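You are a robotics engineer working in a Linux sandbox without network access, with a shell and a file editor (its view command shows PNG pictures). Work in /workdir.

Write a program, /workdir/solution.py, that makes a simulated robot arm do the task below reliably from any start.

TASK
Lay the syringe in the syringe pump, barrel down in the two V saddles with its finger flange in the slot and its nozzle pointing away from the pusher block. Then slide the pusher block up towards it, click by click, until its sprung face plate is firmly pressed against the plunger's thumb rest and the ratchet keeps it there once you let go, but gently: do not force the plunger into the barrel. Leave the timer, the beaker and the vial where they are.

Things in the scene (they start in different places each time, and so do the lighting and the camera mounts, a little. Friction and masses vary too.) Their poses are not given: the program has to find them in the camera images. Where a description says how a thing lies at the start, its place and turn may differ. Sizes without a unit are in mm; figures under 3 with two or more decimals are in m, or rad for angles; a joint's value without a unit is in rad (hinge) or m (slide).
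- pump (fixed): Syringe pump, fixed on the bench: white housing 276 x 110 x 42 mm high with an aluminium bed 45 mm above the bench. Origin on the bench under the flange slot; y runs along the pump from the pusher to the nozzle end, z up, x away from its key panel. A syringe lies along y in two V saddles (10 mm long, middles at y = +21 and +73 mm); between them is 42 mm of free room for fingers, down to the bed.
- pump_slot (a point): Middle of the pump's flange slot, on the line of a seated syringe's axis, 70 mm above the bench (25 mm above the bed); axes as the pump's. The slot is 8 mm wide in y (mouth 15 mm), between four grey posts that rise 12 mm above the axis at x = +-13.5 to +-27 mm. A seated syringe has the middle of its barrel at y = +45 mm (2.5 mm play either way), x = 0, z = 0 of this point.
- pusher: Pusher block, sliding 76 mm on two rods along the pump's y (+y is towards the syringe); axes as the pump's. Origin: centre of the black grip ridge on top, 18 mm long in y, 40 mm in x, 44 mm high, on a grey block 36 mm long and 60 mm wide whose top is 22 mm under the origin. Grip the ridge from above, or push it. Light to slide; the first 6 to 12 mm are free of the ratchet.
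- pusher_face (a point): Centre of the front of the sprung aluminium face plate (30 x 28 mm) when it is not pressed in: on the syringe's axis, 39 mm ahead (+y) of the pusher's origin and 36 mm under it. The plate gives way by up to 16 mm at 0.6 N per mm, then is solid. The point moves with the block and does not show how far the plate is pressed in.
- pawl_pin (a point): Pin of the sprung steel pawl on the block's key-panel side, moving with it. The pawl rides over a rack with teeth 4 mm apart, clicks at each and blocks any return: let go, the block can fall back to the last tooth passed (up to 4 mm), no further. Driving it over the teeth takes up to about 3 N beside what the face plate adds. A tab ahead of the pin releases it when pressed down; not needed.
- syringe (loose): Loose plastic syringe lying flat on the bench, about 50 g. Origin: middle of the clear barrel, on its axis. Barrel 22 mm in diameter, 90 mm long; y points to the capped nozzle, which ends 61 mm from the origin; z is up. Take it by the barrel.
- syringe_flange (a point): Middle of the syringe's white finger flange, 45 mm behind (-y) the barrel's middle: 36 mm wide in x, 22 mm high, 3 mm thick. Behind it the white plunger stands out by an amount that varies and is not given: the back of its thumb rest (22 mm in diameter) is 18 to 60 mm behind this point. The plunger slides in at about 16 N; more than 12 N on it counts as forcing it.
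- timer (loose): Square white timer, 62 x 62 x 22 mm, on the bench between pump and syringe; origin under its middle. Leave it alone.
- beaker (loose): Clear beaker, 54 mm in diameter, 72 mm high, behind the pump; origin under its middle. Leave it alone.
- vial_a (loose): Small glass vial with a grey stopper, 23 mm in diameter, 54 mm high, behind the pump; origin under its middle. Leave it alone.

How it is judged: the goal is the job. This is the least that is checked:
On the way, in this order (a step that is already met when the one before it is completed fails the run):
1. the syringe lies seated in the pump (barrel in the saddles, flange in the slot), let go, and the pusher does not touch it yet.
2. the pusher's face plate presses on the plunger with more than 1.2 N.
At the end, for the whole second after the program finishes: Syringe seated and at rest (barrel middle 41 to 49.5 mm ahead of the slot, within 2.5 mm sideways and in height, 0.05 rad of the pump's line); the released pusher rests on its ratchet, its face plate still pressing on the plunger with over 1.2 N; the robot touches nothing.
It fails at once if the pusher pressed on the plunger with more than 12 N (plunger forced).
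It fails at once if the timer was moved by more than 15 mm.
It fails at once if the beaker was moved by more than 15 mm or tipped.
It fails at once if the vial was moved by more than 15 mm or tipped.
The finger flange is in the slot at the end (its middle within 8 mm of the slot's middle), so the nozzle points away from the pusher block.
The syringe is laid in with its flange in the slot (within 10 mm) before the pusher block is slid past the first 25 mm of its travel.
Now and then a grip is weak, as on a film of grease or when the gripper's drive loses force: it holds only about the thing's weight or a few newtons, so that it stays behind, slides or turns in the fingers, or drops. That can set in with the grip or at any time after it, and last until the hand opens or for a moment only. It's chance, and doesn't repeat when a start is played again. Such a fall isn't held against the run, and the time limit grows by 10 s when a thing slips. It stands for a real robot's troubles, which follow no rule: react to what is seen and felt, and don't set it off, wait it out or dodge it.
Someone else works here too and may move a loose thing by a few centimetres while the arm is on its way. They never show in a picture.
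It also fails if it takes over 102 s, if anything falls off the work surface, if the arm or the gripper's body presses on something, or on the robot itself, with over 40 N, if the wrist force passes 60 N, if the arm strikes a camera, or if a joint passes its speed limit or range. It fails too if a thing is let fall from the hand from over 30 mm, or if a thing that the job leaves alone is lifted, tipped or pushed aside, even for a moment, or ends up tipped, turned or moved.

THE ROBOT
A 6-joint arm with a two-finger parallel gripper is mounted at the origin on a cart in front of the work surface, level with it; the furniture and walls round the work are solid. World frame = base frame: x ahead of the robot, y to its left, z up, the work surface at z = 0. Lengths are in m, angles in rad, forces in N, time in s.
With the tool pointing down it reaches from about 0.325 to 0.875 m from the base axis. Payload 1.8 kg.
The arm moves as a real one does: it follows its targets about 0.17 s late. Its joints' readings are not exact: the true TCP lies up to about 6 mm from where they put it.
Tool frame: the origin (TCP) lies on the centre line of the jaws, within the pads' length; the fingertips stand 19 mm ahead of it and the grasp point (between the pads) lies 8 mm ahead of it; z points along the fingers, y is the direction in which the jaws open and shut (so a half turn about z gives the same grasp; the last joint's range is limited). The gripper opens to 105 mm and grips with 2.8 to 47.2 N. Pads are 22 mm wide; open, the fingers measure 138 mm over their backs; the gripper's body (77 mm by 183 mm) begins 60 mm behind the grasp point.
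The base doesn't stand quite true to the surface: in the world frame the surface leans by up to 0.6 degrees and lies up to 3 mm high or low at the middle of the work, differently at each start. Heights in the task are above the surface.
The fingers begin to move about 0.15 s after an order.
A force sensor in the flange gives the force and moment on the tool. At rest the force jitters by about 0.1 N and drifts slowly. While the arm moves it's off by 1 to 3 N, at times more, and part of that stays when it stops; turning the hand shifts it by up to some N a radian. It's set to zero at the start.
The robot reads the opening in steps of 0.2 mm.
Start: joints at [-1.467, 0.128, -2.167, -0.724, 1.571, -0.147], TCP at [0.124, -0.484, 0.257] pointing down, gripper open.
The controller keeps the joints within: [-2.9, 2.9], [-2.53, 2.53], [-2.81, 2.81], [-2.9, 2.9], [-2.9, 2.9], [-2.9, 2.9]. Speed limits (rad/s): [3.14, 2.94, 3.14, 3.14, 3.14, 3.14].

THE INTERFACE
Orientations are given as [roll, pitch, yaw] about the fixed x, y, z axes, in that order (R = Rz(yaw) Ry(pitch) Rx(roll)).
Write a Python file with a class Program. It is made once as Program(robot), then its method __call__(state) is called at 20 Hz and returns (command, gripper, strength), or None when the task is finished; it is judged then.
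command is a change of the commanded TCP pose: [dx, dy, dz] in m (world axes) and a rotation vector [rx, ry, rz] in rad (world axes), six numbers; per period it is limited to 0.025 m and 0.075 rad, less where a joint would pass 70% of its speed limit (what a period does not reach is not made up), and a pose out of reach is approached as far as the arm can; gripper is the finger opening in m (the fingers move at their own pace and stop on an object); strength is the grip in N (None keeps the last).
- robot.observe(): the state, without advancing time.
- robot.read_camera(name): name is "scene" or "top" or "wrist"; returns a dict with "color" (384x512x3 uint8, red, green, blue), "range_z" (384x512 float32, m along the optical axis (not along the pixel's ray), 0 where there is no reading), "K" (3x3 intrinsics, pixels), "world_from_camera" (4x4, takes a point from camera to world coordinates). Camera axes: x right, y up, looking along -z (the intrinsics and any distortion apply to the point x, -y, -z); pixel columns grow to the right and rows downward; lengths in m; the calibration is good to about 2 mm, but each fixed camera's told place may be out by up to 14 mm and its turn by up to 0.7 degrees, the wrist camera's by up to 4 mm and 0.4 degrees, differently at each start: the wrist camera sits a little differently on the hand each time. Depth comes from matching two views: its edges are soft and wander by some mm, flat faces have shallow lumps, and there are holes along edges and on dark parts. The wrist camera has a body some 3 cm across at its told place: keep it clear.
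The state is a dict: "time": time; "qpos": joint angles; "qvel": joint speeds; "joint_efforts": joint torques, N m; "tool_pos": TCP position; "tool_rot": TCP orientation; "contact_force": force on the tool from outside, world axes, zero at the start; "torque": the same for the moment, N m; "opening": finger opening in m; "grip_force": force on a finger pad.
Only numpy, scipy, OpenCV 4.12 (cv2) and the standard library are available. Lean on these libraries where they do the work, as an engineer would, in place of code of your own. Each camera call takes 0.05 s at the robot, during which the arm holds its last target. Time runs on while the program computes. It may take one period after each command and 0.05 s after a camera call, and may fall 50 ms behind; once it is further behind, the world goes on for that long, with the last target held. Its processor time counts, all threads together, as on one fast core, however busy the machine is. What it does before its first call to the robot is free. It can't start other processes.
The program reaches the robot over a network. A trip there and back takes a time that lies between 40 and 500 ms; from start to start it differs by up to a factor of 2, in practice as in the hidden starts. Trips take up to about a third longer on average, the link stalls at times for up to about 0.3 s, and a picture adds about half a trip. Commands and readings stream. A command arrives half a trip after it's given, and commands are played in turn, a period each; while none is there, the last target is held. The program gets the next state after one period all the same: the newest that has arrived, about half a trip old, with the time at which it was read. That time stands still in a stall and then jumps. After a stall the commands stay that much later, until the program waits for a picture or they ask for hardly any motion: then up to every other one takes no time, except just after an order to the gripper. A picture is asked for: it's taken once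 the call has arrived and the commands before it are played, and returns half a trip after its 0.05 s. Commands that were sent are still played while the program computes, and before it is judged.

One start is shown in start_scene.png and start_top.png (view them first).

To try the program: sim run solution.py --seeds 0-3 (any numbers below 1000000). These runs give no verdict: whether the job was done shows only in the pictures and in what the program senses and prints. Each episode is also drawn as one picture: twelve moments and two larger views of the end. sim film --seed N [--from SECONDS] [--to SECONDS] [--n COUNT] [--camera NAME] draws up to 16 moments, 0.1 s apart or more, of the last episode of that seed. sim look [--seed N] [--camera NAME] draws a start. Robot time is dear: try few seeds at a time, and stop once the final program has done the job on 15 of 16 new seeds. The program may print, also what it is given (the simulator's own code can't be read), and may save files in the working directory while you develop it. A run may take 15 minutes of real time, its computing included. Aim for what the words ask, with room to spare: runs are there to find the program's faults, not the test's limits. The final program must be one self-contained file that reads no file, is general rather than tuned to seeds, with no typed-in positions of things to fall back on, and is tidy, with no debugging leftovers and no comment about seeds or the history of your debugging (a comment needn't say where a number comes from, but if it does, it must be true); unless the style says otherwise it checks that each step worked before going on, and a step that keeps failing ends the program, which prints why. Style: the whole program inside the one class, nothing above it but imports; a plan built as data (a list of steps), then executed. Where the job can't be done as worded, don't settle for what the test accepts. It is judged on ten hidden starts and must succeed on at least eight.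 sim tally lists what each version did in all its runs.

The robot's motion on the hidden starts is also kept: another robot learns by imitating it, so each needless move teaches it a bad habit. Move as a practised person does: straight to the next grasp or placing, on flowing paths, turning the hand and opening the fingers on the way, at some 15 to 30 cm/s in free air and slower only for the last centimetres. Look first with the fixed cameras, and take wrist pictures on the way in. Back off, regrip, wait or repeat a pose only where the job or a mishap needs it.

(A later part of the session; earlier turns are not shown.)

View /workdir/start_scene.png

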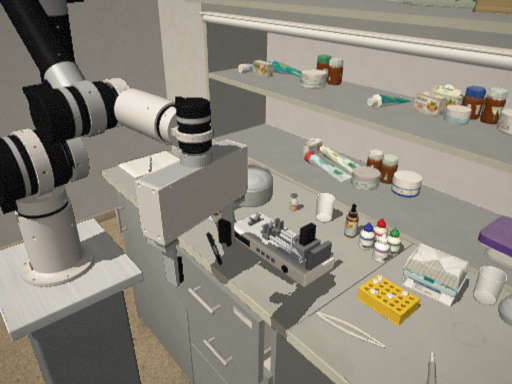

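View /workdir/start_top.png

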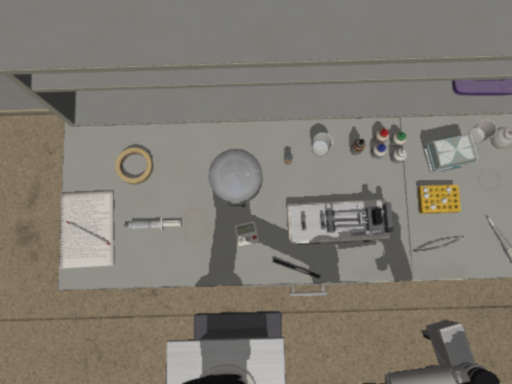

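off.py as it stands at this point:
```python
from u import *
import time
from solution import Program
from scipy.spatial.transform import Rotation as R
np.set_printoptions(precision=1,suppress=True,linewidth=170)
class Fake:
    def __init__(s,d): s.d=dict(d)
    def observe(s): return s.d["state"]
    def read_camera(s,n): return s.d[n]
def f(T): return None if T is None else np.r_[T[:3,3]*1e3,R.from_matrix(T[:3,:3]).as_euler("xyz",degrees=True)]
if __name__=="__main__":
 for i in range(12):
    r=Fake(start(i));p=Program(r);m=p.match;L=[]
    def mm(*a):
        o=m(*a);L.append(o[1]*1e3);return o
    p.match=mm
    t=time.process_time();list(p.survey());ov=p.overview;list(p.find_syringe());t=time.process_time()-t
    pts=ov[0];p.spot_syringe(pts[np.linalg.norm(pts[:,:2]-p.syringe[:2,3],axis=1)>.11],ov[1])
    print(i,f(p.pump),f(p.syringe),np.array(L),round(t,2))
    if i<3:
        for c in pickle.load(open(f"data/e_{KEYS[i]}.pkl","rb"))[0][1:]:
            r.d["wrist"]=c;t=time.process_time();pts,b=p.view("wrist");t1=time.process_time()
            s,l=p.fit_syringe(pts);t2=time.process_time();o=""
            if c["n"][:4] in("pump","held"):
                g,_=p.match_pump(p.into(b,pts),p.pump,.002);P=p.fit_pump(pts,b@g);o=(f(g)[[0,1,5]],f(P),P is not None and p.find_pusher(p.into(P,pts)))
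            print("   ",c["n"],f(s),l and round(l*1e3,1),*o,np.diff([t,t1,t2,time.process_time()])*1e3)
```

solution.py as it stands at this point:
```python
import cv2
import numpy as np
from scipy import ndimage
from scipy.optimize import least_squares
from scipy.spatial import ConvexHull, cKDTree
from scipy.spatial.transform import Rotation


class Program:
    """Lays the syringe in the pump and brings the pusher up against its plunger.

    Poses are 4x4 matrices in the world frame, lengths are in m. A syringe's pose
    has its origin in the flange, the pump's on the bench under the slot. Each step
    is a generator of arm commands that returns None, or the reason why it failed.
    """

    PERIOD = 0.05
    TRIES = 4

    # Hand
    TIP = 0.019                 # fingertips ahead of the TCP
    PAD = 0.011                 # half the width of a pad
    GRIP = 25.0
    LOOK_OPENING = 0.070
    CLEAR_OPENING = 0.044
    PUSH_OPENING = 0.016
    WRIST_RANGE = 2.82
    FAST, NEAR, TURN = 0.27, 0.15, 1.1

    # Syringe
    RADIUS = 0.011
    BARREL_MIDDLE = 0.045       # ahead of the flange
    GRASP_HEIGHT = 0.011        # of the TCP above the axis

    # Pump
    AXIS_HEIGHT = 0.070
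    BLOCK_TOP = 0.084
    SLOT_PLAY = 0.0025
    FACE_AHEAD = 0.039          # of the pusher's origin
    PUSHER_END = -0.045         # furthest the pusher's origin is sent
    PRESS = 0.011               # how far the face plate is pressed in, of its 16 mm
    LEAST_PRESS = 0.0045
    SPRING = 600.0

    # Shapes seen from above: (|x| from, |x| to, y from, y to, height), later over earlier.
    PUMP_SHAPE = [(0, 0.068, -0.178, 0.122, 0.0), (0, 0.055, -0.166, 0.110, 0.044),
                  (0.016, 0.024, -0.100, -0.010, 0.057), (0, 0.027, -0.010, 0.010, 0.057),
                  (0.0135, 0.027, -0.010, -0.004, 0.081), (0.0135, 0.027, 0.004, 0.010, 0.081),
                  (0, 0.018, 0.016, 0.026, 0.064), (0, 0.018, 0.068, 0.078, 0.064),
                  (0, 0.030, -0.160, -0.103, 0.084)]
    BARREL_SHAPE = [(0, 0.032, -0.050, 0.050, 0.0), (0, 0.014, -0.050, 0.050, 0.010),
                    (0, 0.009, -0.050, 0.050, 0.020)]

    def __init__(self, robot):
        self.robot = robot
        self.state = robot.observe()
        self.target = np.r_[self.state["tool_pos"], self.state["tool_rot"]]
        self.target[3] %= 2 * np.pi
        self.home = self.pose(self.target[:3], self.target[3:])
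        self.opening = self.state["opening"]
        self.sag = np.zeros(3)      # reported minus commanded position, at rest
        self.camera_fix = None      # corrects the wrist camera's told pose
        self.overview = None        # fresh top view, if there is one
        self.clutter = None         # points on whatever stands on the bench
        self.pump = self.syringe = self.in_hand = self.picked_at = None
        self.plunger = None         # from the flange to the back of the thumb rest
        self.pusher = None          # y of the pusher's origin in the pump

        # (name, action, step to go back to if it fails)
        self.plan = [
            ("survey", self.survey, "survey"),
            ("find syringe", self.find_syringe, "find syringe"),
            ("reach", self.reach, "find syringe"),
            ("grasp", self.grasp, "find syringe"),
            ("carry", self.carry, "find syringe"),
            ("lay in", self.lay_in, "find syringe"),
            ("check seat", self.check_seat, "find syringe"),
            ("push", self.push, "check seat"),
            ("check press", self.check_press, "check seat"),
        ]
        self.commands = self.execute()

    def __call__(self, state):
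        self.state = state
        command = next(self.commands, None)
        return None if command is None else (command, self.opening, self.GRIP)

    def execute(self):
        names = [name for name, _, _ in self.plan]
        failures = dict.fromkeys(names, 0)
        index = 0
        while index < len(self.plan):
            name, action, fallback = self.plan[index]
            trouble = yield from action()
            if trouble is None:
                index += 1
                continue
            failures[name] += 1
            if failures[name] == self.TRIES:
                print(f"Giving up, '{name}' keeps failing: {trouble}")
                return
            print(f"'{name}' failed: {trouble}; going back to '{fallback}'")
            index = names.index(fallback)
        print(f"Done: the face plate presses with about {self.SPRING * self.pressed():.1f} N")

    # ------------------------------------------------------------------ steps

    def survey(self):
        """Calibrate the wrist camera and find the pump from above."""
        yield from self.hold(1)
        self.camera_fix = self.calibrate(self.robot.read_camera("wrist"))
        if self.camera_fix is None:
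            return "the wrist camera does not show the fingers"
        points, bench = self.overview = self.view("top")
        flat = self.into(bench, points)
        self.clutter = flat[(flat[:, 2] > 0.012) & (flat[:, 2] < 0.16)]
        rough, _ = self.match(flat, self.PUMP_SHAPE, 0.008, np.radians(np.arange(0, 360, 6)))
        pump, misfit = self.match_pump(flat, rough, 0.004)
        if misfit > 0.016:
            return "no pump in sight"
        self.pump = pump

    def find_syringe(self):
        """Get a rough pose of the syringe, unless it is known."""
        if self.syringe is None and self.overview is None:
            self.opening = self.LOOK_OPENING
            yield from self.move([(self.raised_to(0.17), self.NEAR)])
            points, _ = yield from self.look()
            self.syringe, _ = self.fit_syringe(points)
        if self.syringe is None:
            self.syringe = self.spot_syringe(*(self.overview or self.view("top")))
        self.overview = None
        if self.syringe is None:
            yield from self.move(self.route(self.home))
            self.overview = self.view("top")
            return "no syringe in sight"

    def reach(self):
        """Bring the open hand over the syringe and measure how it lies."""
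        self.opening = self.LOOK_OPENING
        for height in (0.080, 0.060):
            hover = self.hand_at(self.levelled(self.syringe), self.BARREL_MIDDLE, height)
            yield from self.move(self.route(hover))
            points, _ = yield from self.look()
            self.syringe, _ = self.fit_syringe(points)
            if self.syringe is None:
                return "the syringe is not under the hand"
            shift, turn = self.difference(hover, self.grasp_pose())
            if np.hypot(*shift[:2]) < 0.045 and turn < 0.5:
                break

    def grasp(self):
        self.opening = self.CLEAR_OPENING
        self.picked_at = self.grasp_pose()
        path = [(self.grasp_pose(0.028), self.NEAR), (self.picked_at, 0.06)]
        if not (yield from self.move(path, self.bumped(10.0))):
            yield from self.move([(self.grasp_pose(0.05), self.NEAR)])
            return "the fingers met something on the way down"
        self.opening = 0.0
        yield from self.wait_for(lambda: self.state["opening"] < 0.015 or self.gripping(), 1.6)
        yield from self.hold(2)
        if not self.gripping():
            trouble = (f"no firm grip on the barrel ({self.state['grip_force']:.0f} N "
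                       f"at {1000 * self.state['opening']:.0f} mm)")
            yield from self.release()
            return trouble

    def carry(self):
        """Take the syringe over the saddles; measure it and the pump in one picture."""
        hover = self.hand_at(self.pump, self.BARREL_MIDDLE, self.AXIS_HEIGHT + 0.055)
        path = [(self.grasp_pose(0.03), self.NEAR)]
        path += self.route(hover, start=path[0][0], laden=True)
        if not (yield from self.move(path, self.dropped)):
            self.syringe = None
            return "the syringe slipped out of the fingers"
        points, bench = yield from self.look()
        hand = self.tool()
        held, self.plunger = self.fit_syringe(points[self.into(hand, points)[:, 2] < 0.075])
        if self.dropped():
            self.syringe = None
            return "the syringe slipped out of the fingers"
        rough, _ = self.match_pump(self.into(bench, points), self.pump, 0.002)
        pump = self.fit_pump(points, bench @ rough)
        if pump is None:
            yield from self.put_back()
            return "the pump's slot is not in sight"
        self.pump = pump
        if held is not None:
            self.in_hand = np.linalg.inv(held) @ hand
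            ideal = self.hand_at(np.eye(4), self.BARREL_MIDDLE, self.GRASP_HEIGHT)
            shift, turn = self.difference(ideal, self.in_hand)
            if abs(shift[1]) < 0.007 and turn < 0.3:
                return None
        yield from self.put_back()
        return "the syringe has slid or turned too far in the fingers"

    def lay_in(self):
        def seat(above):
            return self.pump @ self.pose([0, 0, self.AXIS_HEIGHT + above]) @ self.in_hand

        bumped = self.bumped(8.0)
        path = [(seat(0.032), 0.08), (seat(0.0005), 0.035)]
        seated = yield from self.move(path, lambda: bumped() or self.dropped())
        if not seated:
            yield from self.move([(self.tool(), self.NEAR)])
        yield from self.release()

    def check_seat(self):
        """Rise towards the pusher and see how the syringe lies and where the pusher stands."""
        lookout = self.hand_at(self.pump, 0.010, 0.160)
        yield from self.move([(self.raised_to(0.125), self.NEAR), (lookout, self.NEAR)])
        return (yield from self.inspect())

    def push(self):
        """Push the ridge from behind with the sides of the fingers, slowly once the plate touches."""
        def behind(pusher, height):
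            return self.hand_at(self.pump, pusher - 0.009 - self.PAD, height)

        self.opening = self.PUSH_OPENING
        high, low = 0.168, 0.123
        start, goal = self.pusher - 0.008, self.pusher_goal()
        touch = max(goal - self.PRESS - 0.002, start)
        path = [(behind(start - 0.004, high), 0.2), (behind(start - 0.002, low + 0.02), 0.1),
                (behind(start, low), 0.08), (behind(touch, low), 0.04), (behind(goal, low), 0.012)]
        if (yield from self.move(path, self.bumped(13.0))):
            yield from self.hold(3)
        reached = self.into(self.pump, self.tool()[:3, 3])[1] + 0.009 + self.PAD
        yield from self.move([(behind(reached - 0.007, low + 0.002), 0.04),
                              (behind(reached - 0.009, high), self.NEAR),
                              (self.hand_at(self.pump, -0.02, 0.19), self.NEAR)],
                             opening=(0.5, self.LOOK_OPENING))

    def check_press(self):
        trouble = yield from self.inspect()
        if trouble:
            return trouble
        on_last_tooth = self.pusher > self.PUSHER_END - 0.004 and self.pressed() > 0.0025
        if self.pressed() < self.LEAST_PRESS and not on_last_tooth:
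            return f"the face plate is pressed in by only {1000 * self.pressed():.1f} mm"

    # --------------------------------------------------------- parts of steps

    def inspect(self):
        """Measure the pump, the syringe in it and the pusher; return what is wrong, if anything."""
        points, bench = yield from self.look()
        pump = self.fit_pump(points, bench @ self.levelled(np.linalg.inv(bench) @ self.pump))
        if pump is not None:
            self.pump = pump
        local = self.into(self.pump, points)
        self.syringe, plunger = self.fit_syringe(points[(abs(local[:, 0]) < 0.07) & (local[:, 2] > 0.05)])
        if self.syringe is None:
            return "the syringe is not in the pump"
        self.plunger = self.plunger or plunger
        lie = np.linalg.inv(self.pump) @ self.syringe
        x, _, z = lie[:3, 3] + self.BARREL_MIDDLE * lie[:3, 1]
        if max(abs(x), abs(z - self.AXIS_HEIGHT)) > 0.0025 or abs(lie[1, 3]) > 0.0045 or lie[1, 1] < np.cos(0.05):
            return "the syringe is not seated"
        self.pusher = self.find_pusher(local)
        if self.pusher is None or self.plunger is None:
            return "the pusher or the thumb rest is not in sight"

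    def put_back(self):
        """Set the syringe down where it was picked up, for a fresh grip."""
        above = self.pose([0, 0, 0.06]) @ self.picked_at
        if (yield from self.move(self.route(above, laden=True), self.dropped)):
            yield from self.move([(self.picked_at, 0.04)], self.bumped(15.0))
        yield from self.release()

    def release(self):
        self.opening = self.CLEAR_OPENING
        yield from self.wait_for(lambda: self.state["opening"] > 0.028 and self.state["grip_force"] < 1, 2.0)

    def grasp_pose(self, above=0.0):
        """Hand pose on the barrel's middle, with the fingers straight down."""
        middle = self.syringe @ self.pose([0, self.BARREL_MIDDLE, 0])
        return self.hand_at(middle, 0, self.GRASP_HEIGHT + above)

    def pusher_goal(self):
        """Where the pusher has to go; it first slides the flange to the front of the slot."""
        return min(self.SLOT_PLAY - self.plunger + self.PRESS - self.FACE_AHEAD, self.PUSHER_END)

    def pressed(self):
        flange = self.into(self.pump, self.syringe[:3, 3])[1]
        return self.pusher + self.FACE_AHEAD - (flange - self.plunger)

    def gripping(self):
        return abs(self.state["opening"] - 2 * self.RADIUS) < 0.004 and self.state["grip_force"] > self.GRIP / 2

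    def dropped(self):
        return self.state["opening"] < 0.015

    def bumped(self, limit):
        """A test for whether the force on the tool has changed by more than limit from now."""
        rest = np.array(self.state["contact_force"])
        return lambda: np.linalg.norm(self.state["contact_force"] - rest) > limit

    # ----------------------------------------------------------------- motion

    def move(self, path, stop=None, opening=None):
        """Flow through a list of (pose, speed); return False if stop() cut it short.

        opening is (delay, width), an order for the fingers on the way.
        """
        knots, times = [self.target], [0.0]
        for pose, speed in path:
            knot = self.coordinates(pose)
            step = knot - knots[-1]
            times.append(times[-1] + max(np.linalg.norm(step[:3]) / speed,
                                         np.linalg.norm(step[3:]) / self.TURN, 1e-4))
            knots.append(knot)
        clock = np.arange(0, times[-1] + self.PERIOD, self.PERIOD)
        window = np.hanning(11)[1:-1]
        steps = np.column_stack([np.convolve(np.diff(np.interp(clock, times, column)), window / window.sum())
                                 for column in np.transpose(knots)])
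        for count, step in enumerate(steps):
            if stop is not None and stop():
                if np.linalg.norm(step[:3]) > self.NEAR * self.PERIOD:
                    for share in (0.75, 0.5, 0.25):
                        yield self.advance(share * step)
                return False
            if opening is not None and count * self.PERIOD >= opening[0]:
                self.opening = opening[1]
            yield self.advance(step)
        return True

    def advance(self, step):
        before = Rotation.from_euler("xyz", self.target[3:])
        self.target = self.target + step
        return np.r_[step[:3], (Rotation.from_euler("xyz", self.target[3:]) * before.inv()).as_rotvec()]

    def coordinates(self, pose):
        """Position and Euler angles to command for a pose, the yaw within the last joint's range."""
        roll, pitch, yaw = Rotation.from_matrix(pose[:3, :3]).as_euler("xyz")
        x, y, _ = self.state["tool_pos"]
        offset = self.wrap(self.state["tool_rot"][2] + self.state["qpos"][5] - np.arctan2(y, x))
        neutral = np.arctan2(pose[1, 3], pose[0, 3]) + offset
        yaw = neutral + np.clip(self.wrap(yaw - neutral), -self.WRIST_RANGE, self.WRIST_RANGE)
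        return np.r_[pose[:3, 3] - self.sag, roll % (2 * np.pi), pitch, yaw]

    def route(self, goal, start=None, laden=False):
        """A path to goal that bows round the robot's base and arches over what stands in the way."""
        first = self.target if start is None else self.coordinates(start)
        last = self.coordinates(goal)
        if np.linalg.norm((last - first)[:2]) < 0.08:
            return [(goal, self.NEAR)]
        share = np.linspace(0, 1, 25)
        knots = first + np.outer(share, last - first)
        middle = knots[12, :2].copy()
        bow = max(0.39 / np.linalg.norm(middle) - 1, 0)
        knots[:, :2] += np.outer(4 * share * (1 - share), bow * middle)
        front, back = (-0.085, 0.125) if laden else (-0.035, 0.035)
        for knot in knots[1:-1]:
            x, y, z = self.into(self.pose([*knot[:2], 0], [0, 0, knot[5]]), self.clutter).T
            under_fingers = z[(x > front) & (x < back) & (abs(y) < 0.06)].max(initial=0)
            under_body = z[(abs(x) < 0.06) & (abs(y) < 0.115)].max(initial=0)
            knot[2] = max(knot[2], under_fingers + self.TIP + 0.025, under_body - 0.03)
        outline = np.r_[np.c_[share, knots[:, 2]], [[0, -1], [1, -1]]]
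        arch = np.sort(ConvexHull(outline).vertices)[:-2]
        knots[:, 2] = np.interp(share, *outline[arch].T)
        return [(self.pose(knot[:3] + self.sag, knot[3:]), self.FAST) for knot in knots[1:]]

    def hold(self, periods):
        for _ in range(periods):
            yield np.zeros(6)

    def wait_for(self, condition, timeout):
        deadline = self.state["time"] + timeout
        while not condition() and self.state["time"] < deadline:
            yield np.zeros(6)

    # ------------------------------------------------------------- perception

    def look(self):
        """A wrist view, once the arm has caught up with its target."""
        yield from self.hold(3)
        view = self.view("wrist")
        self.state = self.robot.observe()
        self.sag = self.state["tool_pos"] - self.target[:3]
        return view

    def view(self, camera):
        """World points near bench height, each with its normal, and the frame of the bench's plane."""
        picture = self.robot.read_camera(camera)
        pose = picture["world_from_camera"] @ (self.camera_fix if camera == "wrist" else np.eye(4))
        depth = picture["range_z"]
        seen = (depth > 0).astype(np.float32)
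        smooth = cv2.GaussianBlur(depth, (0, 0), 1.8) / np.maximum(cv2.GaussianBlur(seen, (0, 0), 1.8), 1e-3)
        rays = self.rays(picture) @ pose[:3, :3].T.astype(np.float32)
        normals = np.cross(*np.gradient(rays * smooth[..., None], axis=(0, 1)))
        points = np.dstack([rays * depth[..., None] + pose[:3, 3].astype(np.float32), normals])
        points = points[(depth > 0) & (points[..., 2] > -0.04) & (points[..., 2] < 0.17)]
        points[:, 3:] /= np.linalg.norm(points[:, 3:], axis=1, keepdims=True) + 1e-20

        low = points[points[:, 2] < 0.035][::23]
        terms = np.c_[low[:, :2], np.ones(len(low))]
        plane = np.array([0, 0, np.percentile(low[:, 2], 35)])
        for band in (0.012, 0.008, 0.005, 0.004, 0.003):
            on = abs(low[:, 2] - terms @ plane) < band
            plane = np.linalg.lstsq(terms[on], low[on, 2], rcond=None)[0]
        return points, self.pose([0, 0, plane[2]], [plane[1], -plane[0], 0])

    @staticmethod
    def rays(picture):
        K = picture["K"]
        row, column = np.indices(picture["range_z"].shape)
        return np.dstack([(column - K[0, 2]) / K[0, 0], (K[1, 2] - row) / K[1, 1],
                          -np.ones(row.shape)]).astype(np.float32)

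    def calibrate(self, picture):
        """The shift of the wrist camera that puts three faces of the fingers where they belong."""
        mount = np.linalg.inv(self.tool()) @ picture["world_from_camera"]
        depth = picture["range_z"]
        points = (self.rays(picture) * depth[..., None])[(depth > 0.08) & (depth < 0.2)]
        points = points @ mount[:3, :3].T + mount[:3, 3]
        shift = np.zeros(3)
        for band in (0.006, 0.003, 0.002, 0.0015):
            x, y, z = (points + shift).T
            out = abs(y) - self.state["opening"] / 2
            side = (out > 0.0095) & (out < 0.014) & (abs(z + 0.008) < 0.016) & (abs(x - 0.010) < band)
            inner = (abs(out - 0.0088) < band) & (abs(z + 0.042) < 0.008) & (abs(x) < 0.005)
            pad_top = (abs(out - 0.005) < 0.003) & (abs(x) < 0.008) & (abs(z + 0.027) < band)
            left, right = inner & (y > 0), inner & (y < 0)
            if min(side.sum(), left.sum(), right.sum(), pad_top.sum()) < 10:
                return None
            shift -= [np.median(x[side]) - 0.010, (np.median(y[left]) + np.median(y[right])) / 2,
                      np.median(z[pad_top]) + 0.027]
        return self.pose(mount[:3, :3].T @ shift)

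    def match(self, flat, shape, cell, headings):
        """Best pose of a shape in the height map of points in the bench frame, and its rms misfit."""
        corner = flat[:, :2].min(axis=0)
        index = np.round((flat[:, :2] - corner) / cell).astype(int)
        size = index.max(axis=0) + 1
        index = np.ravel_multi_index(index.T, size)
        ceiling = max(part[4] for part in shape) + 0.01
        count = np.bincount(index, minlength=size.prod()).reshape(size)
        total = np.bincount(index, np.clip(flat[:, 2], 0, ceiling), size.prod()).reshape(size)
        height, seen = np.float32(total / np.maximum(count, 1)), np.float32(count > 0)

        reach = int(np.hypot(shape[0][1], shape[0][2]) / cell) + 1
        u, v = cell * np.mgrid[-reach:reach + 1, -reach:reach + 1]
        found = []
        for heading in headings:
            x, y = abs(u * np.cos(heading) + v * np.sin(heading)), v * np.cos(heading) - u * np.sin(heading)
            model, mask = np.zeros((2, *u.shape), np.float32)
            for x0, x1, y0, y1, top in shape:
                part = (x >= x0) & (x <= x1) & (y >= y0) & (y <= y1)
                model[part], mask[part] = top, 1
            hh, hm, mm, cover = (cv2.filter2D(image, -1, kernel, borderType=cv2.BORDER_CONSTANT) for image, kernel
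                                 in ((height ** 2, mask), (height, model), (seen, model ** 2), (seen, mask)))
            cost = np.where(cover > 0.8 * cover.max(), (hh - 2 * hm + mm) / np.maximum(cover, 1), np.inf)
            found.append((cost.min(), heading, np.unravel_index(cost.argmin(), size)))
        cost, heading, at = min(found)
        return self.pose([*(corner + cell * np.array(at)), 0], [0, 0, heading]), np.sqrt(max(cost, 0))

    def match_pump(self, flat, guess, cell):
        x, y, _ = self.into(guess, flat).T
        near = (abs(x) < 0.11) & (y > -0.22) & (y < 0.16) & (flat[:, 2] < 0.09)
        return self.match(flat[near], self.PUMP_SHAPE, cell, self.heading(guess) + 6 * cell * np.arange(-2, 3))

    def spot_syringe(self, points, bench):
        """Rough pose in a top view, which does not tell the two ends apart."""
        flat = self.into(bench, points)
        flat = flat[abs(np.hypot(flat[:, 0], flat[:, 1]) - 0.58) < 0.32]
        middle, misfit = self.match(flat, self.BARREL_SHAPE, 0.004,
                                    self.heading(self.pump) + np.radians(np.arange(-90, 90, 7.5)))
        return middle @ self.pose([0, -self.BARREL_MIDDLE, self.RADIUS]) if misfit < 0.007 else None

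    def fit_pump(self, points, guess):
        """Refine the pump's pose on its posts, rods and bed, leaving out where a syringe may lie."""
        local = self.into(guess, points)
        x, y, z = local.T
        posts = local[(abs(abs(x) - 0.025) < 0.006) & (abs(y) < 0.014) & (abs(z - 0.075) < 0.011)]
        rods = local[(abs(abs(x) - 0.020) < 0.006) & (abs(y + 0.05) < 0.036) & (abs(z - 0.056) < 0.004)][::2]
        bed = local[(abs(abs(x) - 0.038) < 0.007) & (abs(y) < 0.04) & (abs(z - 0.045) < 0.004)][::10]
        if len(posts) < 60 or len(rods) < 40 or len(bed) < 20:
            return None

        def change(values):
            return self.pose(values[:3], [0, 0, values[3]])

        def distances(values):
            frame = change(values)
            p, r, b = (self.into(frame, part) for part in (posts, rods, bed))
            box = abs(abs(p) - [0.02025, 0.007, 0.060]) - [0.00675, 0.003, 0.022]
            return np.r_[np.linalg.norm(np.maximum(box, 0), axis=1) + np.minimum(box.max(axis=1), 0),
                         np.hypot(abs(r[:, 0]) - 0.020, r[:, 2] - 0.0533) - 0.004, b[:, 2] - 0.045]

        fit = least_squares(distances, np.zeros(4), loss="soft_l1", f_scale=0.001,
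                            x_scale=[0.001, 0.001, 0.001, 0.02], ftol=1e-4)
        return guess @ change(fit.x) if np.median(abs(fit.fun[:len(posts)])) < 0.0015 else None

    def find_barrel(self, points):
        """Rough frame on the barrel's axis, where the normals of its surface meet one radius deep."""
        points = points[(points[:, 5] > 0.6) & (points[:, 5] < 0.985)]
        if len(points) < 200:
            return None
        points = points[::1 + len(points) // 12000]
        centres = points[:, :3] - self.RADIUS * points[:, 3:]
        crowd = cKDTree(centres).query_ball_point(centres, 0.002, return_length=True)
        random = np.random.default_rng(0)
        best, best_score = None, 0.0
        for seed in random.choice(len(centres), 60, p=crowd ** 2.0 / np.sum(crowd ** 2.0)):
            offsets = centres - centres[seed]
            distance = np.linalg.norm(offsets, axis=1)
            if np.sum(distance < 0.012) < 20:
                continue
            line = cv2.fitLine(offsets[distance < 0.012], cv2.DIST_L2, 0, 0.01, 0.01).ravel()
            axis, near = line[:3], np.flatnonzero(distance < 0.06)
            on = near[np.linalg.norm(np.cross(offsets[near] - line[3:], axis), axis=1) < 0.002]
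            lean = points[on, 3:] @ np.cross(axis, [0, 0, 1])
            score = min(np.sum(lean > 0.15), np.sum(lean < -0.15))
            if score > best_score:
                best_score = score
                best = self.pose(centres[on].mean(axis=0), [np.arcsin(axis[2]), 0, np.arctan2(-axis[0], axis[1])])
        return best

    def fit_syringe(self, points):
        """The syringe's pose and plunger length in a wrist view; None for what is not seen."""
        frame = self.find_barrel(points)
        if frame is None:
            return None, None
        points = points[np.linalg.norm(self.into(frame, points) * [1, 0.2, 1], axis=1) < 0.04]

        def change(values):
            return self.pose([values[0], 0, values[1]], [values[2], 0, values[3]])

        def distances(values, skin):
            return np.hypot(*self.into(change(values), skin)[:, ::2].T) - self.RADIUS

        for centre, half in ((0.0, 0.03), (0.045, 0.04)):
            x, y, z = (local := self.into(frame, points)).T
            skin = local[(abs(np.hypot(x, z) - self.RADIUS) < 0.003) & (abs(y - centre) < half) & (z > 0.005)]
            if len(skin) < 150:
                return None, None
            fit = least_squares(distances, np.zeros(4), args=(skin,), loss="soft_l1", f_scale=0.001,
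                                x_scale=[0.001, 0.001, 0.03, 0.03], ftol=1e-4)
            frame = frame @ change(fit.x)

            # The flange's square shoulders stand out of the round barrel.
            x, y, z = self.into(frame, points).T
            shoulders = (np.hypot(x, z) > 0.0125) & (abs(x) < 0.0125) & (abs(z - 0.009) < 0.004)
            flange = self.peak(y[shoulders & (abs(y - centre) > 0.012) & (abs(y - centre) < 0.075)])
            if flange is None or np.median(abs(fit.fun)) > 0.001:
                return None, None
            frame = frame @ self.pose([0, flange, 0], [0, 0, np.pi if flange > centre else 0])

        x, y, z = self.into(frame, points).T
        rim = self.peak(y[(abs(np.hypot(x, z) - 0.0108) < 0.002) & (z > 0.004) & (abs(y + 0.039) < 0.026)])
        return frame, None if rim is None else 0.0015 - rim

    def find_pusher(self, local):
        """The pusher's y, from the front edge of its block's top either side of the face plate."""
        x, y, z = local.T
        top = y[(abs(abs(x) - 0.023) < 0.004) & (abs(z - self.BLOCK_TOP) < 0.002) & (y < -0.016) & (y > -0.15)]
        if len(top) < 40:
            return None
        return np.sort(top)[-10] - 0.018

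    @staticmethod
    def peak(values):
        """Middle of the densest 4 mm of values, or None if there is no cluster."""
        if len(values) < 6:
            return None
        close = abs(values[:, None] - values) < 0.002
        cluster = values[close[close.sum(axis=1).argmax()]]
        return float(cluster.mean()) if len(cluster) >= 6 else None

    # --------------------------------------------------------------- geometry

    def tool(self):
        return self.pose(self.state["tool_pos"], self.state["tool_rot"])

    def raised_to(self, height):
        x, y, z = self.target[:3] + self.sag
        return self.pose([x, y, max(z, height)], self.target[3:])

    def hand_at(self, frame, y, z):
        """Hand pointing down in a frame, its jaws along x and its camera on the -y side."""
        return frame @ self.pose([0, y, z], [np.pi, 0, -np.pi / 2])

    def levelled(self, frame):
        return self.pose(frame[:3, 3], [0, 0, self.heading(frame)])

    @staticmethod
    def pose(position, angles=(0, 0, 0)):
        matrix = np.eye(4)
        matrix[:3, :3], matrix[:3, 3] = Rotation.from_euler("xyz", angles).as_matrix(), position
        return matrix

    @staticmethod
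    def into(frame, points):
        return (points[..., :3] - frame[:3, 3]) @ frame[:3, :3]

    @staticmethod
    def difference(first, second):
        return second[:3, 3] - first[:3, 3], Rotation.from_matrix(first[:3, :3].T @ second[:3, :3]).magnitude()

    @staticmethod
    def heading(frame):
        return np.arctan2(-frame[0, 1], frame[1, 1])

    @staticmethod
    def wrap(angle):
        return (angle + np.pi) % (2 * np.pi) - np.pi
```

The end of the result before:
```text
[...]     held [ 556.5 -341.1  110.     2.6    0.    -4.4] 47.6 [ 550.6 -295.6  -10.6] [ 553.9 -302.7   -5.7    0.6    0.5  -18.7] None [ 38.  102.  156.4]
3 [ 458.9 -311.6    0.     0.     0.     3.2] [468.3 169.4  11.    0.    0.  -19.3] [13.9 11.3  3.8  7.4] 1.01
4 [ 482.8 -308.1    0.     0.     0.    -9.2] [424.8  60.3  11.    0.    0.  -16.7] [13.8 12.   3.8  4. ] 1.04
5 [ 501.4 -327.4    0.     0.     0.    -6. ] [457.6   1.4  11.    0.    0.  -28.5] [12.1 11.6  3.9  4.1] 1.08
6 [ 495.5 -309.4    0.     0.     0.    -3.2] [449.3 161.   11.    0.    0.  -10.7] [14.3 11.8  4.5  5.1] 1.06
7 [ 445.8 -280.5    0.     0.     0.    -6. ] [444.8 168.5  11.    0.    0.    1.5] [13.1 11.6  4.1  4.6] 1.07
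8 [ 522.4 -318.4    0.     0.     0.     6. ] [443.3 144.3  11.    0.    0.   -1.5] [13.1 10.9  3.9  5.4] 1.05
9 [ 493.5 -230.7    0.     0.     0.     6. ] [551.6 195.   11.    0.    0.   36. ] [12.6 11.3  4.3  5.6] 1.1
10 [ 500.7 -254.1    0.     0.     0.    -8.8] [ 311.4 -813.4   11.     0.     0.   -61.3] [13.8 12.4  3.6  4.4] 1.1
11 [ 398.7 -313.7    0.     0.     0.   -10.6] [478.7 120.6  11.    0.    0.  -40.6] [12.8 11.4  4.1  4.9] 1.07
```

```bash
cd /workdir; cat > ed.py <<'E'
import re
def sub(a,b,n=1):
    s=open("solution.py").read();assert s.count(a)==n,(s.count(a),a);open("solution.py","w").write(s.replace(a,b))
def meth(name,new):
    s=open("solution.py").read()
    m=re.search(r"    def %s\(.*?\n(?=\n    (def |@|# -))"%name,s,re.S);assert m,name
    open("solution.py","w").write(s[:m.start()]+new.strip("\n")+"\n"+s[m.end():])
E
cat > e1.py <<'E'
from ed import *
meth("match",'''
    def match(self, flat, shape, cell, headings, least_seen):
        """Best pose of a shape in the height map of points in the bench frame, and its rms misfit."""
        corner = flat[:, :2].min(axis=0)
        index = np.round((flat[:, :2] - corner) / cell).astype(int)
        size = index.max(axis=0) + 1
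        index = np.ravel_multi_index(index.T, size)
        ceiling = np.nanmax([part[4] for part in shape]) + 0.01
        count = np.bincount(index, minlength=size.prod()).reshape(size)
        total = np.bincount(index, np.clip(flat[:, 2], 0, ceiling), size.prod()).reshape(size)
        height = np.float32(total / np.maximum(count, 1))
        weight = np.float32(np.minimum(count / np.percentile(count[count > 0], 25), 1) ** 2)

        reach = int(np.hypot(shape[0][1], np.abs(shape[0][2:4]).max()) / cell) + 1
        u, v = cell * np.mgrid[-reach:reach + 1, -reach:reach + 1]
        found = []
        for heading in headings:
            x, y = abs(u * np.cos(heading) + v * np.sin(heading)), v * np.cos(heading) - u * np.sin(heading)
            model = np.full(u.shape, np.nan, np.float32)
            for x0, x1, y0, y1, top in shape:
                model[(x >= x0) & (x <= x1) & (y >= y0) & (y <= y1)] = top
            mask, model = np.float32(np.isfinite(model)), np.nan_to_num(model)
            hh, hm, mm, seen = (cv2.filter2D(weight * image, -1, kernel, borderType=cv2.BORDER_CONSTANT)
                                for image, kernel in ((height ** 2, mask), (height, model), (1, model ** 2), (1, mask)))
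            cost = np.where(seen > least_seen * mask.sum(), (hh - 2 * hm + mm) / np.maximum(seen, 1), np.inf)
            found.append((cost.min(), heading, np.unravel_index(cost.argmin(), size)))
        cost, heading, at = min(found)
        return self.pose([*(corner + cell * np.array(at)), 0], [0, 0, heading]), np.sqrt(max(cost, 0))
''')
meth("match_pump",'''
    def match_slot(self, points, bench):
        """Rough pose of the pump in a wrist view, from what stands on its bed round the slot."""
        x, y, z = self.into(self.pump, points).T
        flat = self.into(bench, points[(abs(x) < 0.10) & (abs(y) < 0.12) & (z < 0.095)])
        headings = self.heading(self.pump) + np.radians(np.arange(-6, 7, 2))
        return bench @ self.match(flat, self.SLOT_SHAPE, 0.0015, headings, 0.4)[0]
''')
meth("spot_syringe",'''
    def spot_syringe(self, points, bench):
        """Rough pose in a top view; which end is which is left to the wrist camera."""
        flat = self.into(bench, points)
        flat = flat[abs(np.hypot(flat[:, 0], flat[:, 1]) - 0.58) < 0.30]
        middle, misfit = self.match(flat, self.SYRINGE_SHAPE, 0.005, np.radians(np.arange(0, 360, 10)), 0.85)
        if middle[:3, 1] @ self.pump[:3, 1] < 0:
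            middle = middle @ self.pose([0, 0, 0], [0, 0, np.pi])
        return middle @ self.pose([0, -self.BARREL_MIDDLE, self.RADIUS]) if misfit < 0.008 else None
''')
sub('''        rough, _ = self.match(flat, self.PUMP_SHAPE, 0.008, np.radians(np.arange(0, 360, 6)))
        pump, misfit = self.match_pump(flat, rough, 0.004)
        if misfit > 0.016:''','''        rough, _ = self.match(flat, self.PUMP_SHAPE, 0.010, np.radians(np.arange(0, 360, 8)), 0.7)
        pump, misfit = self.match(flat[np.linalg.norm(flat - rough[:3, 3], axis=1) < 0.22], self.PUMP_SHAPE,
                                  0.004, self.heading(rough) + np.radians(np.arange(-6, 7, 1.5)), 0.6)
        if misfit > 0.017:''')
sub('''        rough, _ = self.match_pump(self.into(bench, points), self.pump, 0.002)
        pump = self.fit_pump(points, bench @ rough)
''','''        pump = self.fit_pump(points, self.match_slot(points, bench))
''')
s=open("solution.py").read()
a=s.index("    # Shapes seen from above");b=s.index("    def __init__")
open("solution.py","w").write(s[:a]+'''    # Shapes seen from above: (|x| from, |x| to, y from, y to, height or nan for any), later over earlier.
    FITTINGS = [(0.016, 0.024, -0.070, -0.010, 0.056), (0, 0.027, -0.010, 0.010, 0.057),
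                (0.0135, 0.027, -0.010, -0.004, 0.080), (0.0135, 0.027, 0.004, 0.010, 0.080),
                (0, 0.018, 0.016, 0.026, 0.063), (0, 0.018, 0.068, 0.078, 0.063)]
    SLOT_SHAPE = [(0, 0.068, -0.070, 0.090, 0.0), (0, 0.062, -0.070, 0.090, np.nan),
                  (0, 0.052, -0.070, 0.090, 0.045), *FITTINGS]
    PUMP_SHAPE = [(0, 0.068, -0.178, 0.122, 0.0), (0, 0.055, -0.166, 0.110, 0.044),
                  (0, 0.030, -0.160, -0.100, 0.084), *FITTINGS]
    SYRINGE_SHAPE = [(0, 0.032, -0.130, 0.085, 0.0), (0, 0.013, -0.110, -0.060, np.nan),
                     (0, 0.008, -0.060, 0.060, 0.012), (0, 0.014, -0.047, 0.047, 0.009),
                     (0, 0.009, -0.045, 0.045, 0.019)]

'''+s[b:])
meth("fit_pump",'''
    def fit_pump(self, points, frame):
        """Refine the pump's pose on its posts, rods and bed, leaving out where a syringe may lie."""
        def change(values):
            return self.pose(values[:3], [0, 0, values[3]])

        def distances(values, *parts):
            moved = change(values)
            posts, rods, bed = (self.into(moved, part) for part in parts)
            box = abs(abs(posts) - [0.02025, 0.007, 0.060]) - [0.00675, 0.003, 0.022]
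            return np.r_[np.linalg.norm(np.maximum(box, 0), axis=1) + np.minimum(box.max(axis=1), 0),
                         np.hypot(abs(rods[:, 0]) - 0.020, rods[:, 2] - 0.0533) - 0.004, bed[:, 2] - 0.045]

        for _ in range(2):
            x, y, z = (local := self.into(frame, points)).T
            posts = local[(abs(abs(x) - 0.025) < 0.006) & (abs(y) < 0.014) & (abs(z - 0.075) < 0.011)]
            rods = local[(abs(abs(x) - 0.020) < 0.006) & (abs(y + 0.054) < 0.040) & (abs(z - 0.056) < 0.004)]
            bed = local[(abs(abs(x) - 0.038) < 0.007) & (abs(y) < 0.04) & (abs(z - 0.045) < 0.004)][::10]
            if len(posts) < 60 or len(rods) < 40 or len(bed) < 20:
                return None
            fit = least_squares(distances, np.zeros(4), args=(posts, rods, bed), loss="soft_l1", f_scale=0.001,
                                x_scale=[0.001, 0.001, 0.001, 0.02], ftol=1e-4)
            frame = frame @ change(fit.x)
        return frame if np.median(abs(fit.fun[:len(posts)])) < 0.0015 else None
''')
E
python3 e1.py; sed -i 's/g,_=p.match_pump(p.into(b,pts),p.pump,.002);P=p.fit_pump(pts,b@g)/g=p.match_slot(pts,b);P=p.fit_pump(pts,g)/; s/pts=ov\[0\];p.spot/pts=ov[0];s2=p.spot/; s/np.array(L),round/np.array(L),f(s2),round/' off.py; OMP_NUM_THREADS=1 OPENBLAS_NUM_THREADS=1 python3 off.py | grep -v syr
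```

```text
0 [ 475.3 -268.3    0.     0.     0.   -13. ] [441.7 176.4  11.    0.    0.   20. ] [13.  11.2  3.2  5.7] [ 592.   221.5   11.     0.     0.  -100. ] 0.9
    pump_moving None None [ 470.2 -265.9  -11. ] [ 470.4 -265.9   -1.8    0.6    0.1  -10.6] -0.11443762882284463 [ 53.7  67.8 167.4]
    pump None None [ 471.1 -266.3  -11. ] [ 470.7 -265.9   -1.9    0.6    0.1  -10.8] -0.11416995720654259 [ 30.2  53.7 131.9]
    pump_low None None [ 469.6 -266.7  -11. ] [ 469.9 -266.    -1.7    0.6    0.1  -10.5] None [ 36.8  70.7 163. ]
    grip [444.2 181.8  12.3   0.5   0.   26.8] 36.3 [ 50.4 107.3   0.4]
    held None None [ 469.9 -266.   -11. ] [ 469.9 -266.2   -1.7    0.6    0.   -10.6] None [ 39.2  63.4 169.5]
1 [ 485.1 -335.8    0.     0.     0.    11. ] [427.2  91.5  11.    0.    0.  -20. ] [12.2 11.   2.7  5.7] [568.6 259.3  11.    0.    0.  -40. ] 0.89
    pump_moving None None [ 496.2 -349.1   11. ] [ 496.3 -349.    -3.1    0.5    0.6   10.6] -0.11875378866931657 [ 44.1  57.7 170.1]
    pump None None [ 495.7 -349.2   11. ] [ 496.2 -348.7   -3.1    0.4    0.6   10.7] -0.11896485434701654 [ 41.5  59.2 171.5]
    pump_low None None [ 496.2 -349.    11. ] [ 495.9 -349.    -3.3    0.5    0.6   10.6] None [ 39.4  82.2 164.3]
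    grip [426.6  79.    9.   -0.1  -0.  -16.4] 36.3 [ 47.6 101.5   0.4]
    held [ 498.5 -349.8  109.     2.7    0.    18.3] 36.2 [ 496.2 -349.3   11. ] [ 496.2 -349.1   -3.3    0.5    0.6   10.4] None [ 35.9  85.3 173.1]
2 [ 548.  -323.4    0.     0.     0.    -9.5] [433.2 166.8  11.    0.    0.  -10. ] [10.7 11.9  3.6  5.8] [ 325.6 -246.2   11.     0.     0.   -20. ] 0.85
    pump_moving None None [ 538.3 -324.5   -9.5] [ 538.4 -325.5   -6.2    0.6    0.4   -9.2] -0.11535534264970657 [ 54.2  70.8 176.9]
    pump None None [ 537.9 -324.2   -9.5] [ 538.5 -325.2   -6.2    0.6    0.4   -9.2] -0.1158085819608323 [ 43.8  77.8 168.5]
    pump_low None None [ 537.9 -324.2   -9.5] [ 538.4 -325.2   -6.2    0.6    0.4   -9.1] None [ 34.6  73.8 185.6]
    grip [430.4 156.5   9.2   0.4  -0.  -10.1] 47.6 [ 47.  107.9   0.4]
    held [ 556.5 -341.1  110.     2.6    0.    -4.4] 47.6 [ 537.8 -325.8  -11.5] [ 538.5 -325.3   -6.1    0.6    0.4   -9.2] None [ 36.1  95.1 176.8]
3 [ 458.8 -312.2    0.     0.     0.     1.5] [468.7 172.6  11.    0.    0.  -20. ] [10.1 10.9  3.2  5.8] [ 354.1 -390.1   11.     0.     0.     0. ] 0.86
4 [ 483.9 -307.4    0.     0.     0.   -11. ] [424.4  64.5  11.    0.    0.  -20. ] [12.  11.8  2.9  5.3] [ 304.4 -245.5   11.     0.     0.   -20. ] 0.87
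5 [ 502.1 -327.8    0.     0.     0.    -5. ] [458.5   5.2  11.    0.    0.  -30. ] [11.6 11.6  2.9  5.5] [ 315.6 -243.2   11.     0.     0.   -20. ] 0.93
6 [ 497.2 -309.4    0.     0.     0.    -3. ] [449.9 159.2  11.    0.    0.  -10. ] [10.8 11.7  3.2  5.6] [ 334.9 -230.8   11.     0.     0.   -10. ] 0.93
7 [ 445.1 -283.1    0.     0.     0.    -5. ] [443.6 170.1  11.    0.    0.    0. ] [12.  11.4  3.   5.8] [ 330.8 -244.2   11.     0.     0.   -10. ] 0.87
8 [ 521.8 -318.7    0.     0.     0.     6.5] [441.5 142.6  11.    0.    0.    0. ] [10.9 10.7  3.   5.9] [ 700.5 -244.9   11.     0.     0.    60. ] 0.94
9 [ 497.2 -231.     0.     0.     0.     5. ] [545.7 194.4  11.    0.    0.   30. ] [11.9 11.2  3.5  5.9] [ 327.8 -248.9   11.     0.     0.   -20. ] 0.89
10 [ 501.1 -252.8    0.     0.     0.    -9.5] [402.7 138.5  11.    0.    0.   10. ] [12.2 12.2  3.5  5.9] [607.7 198.5  11.    0.    0.   10. ] 0.84
11 [ 399.2 -314.5    0.     0.     0.   -11. ] [480.1 119.   11.    0.    0.  -40. ] [12.1 11.1  2.8  5.3] [ 298.7 -258.8   11.     0.     0.   -20. ] 0.86
```

```bash
cd /workdir; cat > e1.py <<'E'
from ed import *
sub("if misfit < 0.008 else","if misfit < 0.005 else")
sub("if len(posts) < 60 or len(rods) < 40 or len(bed) < 20:","if min(np.sum(posts[:, 1] > 0), np.sum(posts[:, 1] < 0), len(rods), len(bed)) < 30:")
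E
python3 e1.py; cat > wrap.txt <<'E'

import pickle
Base=Program
np.set_printoptions(precision=1,suppress=True,linewidth=200)
def f(T): return None if T is None else np.r_[T[:3,3]*1e3,Rotation.from_matrix(T[:3,:3]).as_euler("xyz",degrees=True)]
class Rec:
    def __init__(s,r): s.r=r;s.pics=[];s.step=""
    def observe(s): return s.r.observe()
    def read_camera(s,n):
        c=s.r.read_camera(n);s.pics.append(dict(c,n=n,step=s.step,st=s.r.observe()));return c
class Program(Base):
    def __init__(s,r):
        super().__init__(Rec(r));s.log=[];s.info=[]
        s.plan=[(n,s.w(n,a),b) for n,a,b in s.plan]
    def w(s,n,a):
        def g():
            s.robot.step=n;k=len(s.log)
            r=yield from a()
            o=""
            F=np.array([l[0]["contact_force"] for l in s.log[k:]]+[s.state["contact_force"]])
            if n=="reach": o=f(s.syringe)
            if n=="grasp": o=(s.state["opening"],round(s.state["grip_force"],1))
            if n=="carry" and s.in_hand is not None: o=f"inhand {f(s.hand_at(np.eye(4),.045,.011)@np.linalg.inv(s.in_hand))} L {(s.plunger or 0)*1e3:.1f} pump {f(s.pump)[[0,1,5]]}"
            if n[:5]=="check" and s.syringe is not None: o=f"lie {f(np.linalg.inv(s.pump)@s.syringe)}"+(f" pusher {s.pusher*1e3:.1f} goal {s.pusher_goal()*1e3:.1f} pressed {s.pressed()*1e3:.1f}" if s.pusher and s.plunger else "")
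            s.info.append((n,s.pump,s.syringe,s.camera_fix,len(s.robot.pics)))
            if n not in("survey","find syringe") or r: print(f"{s.state['time']:.1f} {n} dF {np.linalg.norm(F-F[0],axis=1).max():.1f}",o)
            return r
        return g
    def __call__(s,st):
        c=None
        try:
            c=super().__call__(st);s.log.append((st,s.target.copy(),s.opening,s.robot.step))
        finally:
            if c is None:
                k="%.5f"%[p for p in s.robot.pics if p["n"]=="top"][0]["world_from_camera"][0,3];print("KEY",k)
                pickle.dump((s.robot.pics,s.log,s.info),open(f"data/r_{k}.pkl","wb"))
        return c
E
cat > go.sh <<'E'
cat solution.py wrap.txt > dbg.py; sim run dbg.py --seeds $1 | sed 's/(forces smoothed over 0.04 s; joint_speed as a share of its limit)//' | grep -v printed: | tee -a runs.log
E
sh go.sh 0-2
```

```text
seed 0: ran (20.92 s, 0.94 s of it while the program computed)
  peaks : {'wrist_N': 13.23, 'joint_speed': 0.22}
    4.9 reach dF 2.0 [433.5 177.4  12.3   0.5  -0.   24.8]
    6.8 grasp dF 2.0 (0.021507000000000002, 25.0)
    9.7 carry dF 6.0 inhand [-0.3  1.1  1.1  0.3  0.1 -0.2] L 36.2 pump [ 469.8 -266.3  -10.5]
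    11.8 lay in dF 6.2 
    13.4 check seat dF 1.5 lie [ 0.1 -3.2 70.1 -0.  -0.1  0.1] pusher -114.2 goal -61.7 pressed -35.8
    19.0 push dF 14.4 
    19.5 check press dF 0.7 lie [ 0.3  1.8 69.9 -0.  -0.  -0.1] pusher -65.5 goal -61.7 pressed 7.9
    Done: the face plate presses with about 4.7 N
    KEY 0.33819
seed 1: ran (26.99 s, 1.05 s of it while the program computed)
  peaks : {'wrist_N': 21.56, 'joint_speed': 0.29}
    4.7 reach dF 4.1 [432.1  78.2   9.   -0.2   0.  -22. ]
    6.6 grasp dF 2.0 (0.021507000000000002, 25.0)
    9.3 carry dF 5.6 inhand [-0.1  0.1  1.2  0.2  0.   0. ] L 36.1 pump [ 495.8 -349.    10.6]
    11.6 lay in dF 22.6 
    13.1 check seat dF 1.8 lie [ 0.1 -3.  69.8  0.1 -0.6 -0.2] pusher -119.2 goal -61.6 pressed -41.0
    19.0 push dF 12.8 
    19.4 check press dF 0.7 lie [ 0.5  1.5 69.9 -0.  -0.6 -0.3] pusher -69.5 goal -61.6 pressed 4.2
    'check press' failed: the face plate is pressed in by only 4.2 mm; going back to 'check seat'
    20.7 check seat dF 1.4 lie [ 0.6  2.  69.7  0.1 -0.6  0.3] pusher -68.4 goal -61.6 pressed 4.7
    25.0 push dF 13.4 
    25.5 check press dF 1.8 lie [ 0.2  1.1 69.9 -0.  -0.6 -0.1] pusher -66.3 goal -61.6 pressed 7.7
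    Done: the face plate presses with about 4.6 N
    KEY 0.33927
seed 2: ran (21.22 s, 0.93 s of it while the program computed)
  peaks : {'wrist_N': 13.14, 'joint_speed': 0.26}; upsets: ['syringe was moved 19 mm at 4.0 s']
    5.1 reach dF 2.0 [433.6 156.5   9.2   0.4   0.  -12.7]
    7.0 grasp dF 1.3 (0.021507000000000002, 25.0)
    10.0 carry dF 4.1 inhand [-0.7 -0.2  0.5  0.2  0.2 -0.1] L 47.6 pump [ 538.4 -325.5   -9.1]
    12.2 lay in dF 13.6 
    13.7 check seat dF 1.3 lie [-0.2 -2.1 70.1 -0.1 -0.4 -0.3] pusher -116.0 goal -73.1 pressed -27.4
    19.3 push dF 13.3 
    19.7 check press dF 0.6 lie [ 0.2  1.9 69.8  0.2 -0.4  0.2] pusher -77.4 goal -73.1 pressed 7.3
    Done: the face plate presses with about 4.4 N
    KEY 0.31862
seed 0 drawn, picture: /workdir/pics/film_18_0.png
seed 1 drawn, picture: /workdir/pics/film_18_1.png
seed 2 drawn, picture: /workdir/pics/film_18_2.png
3 run
```

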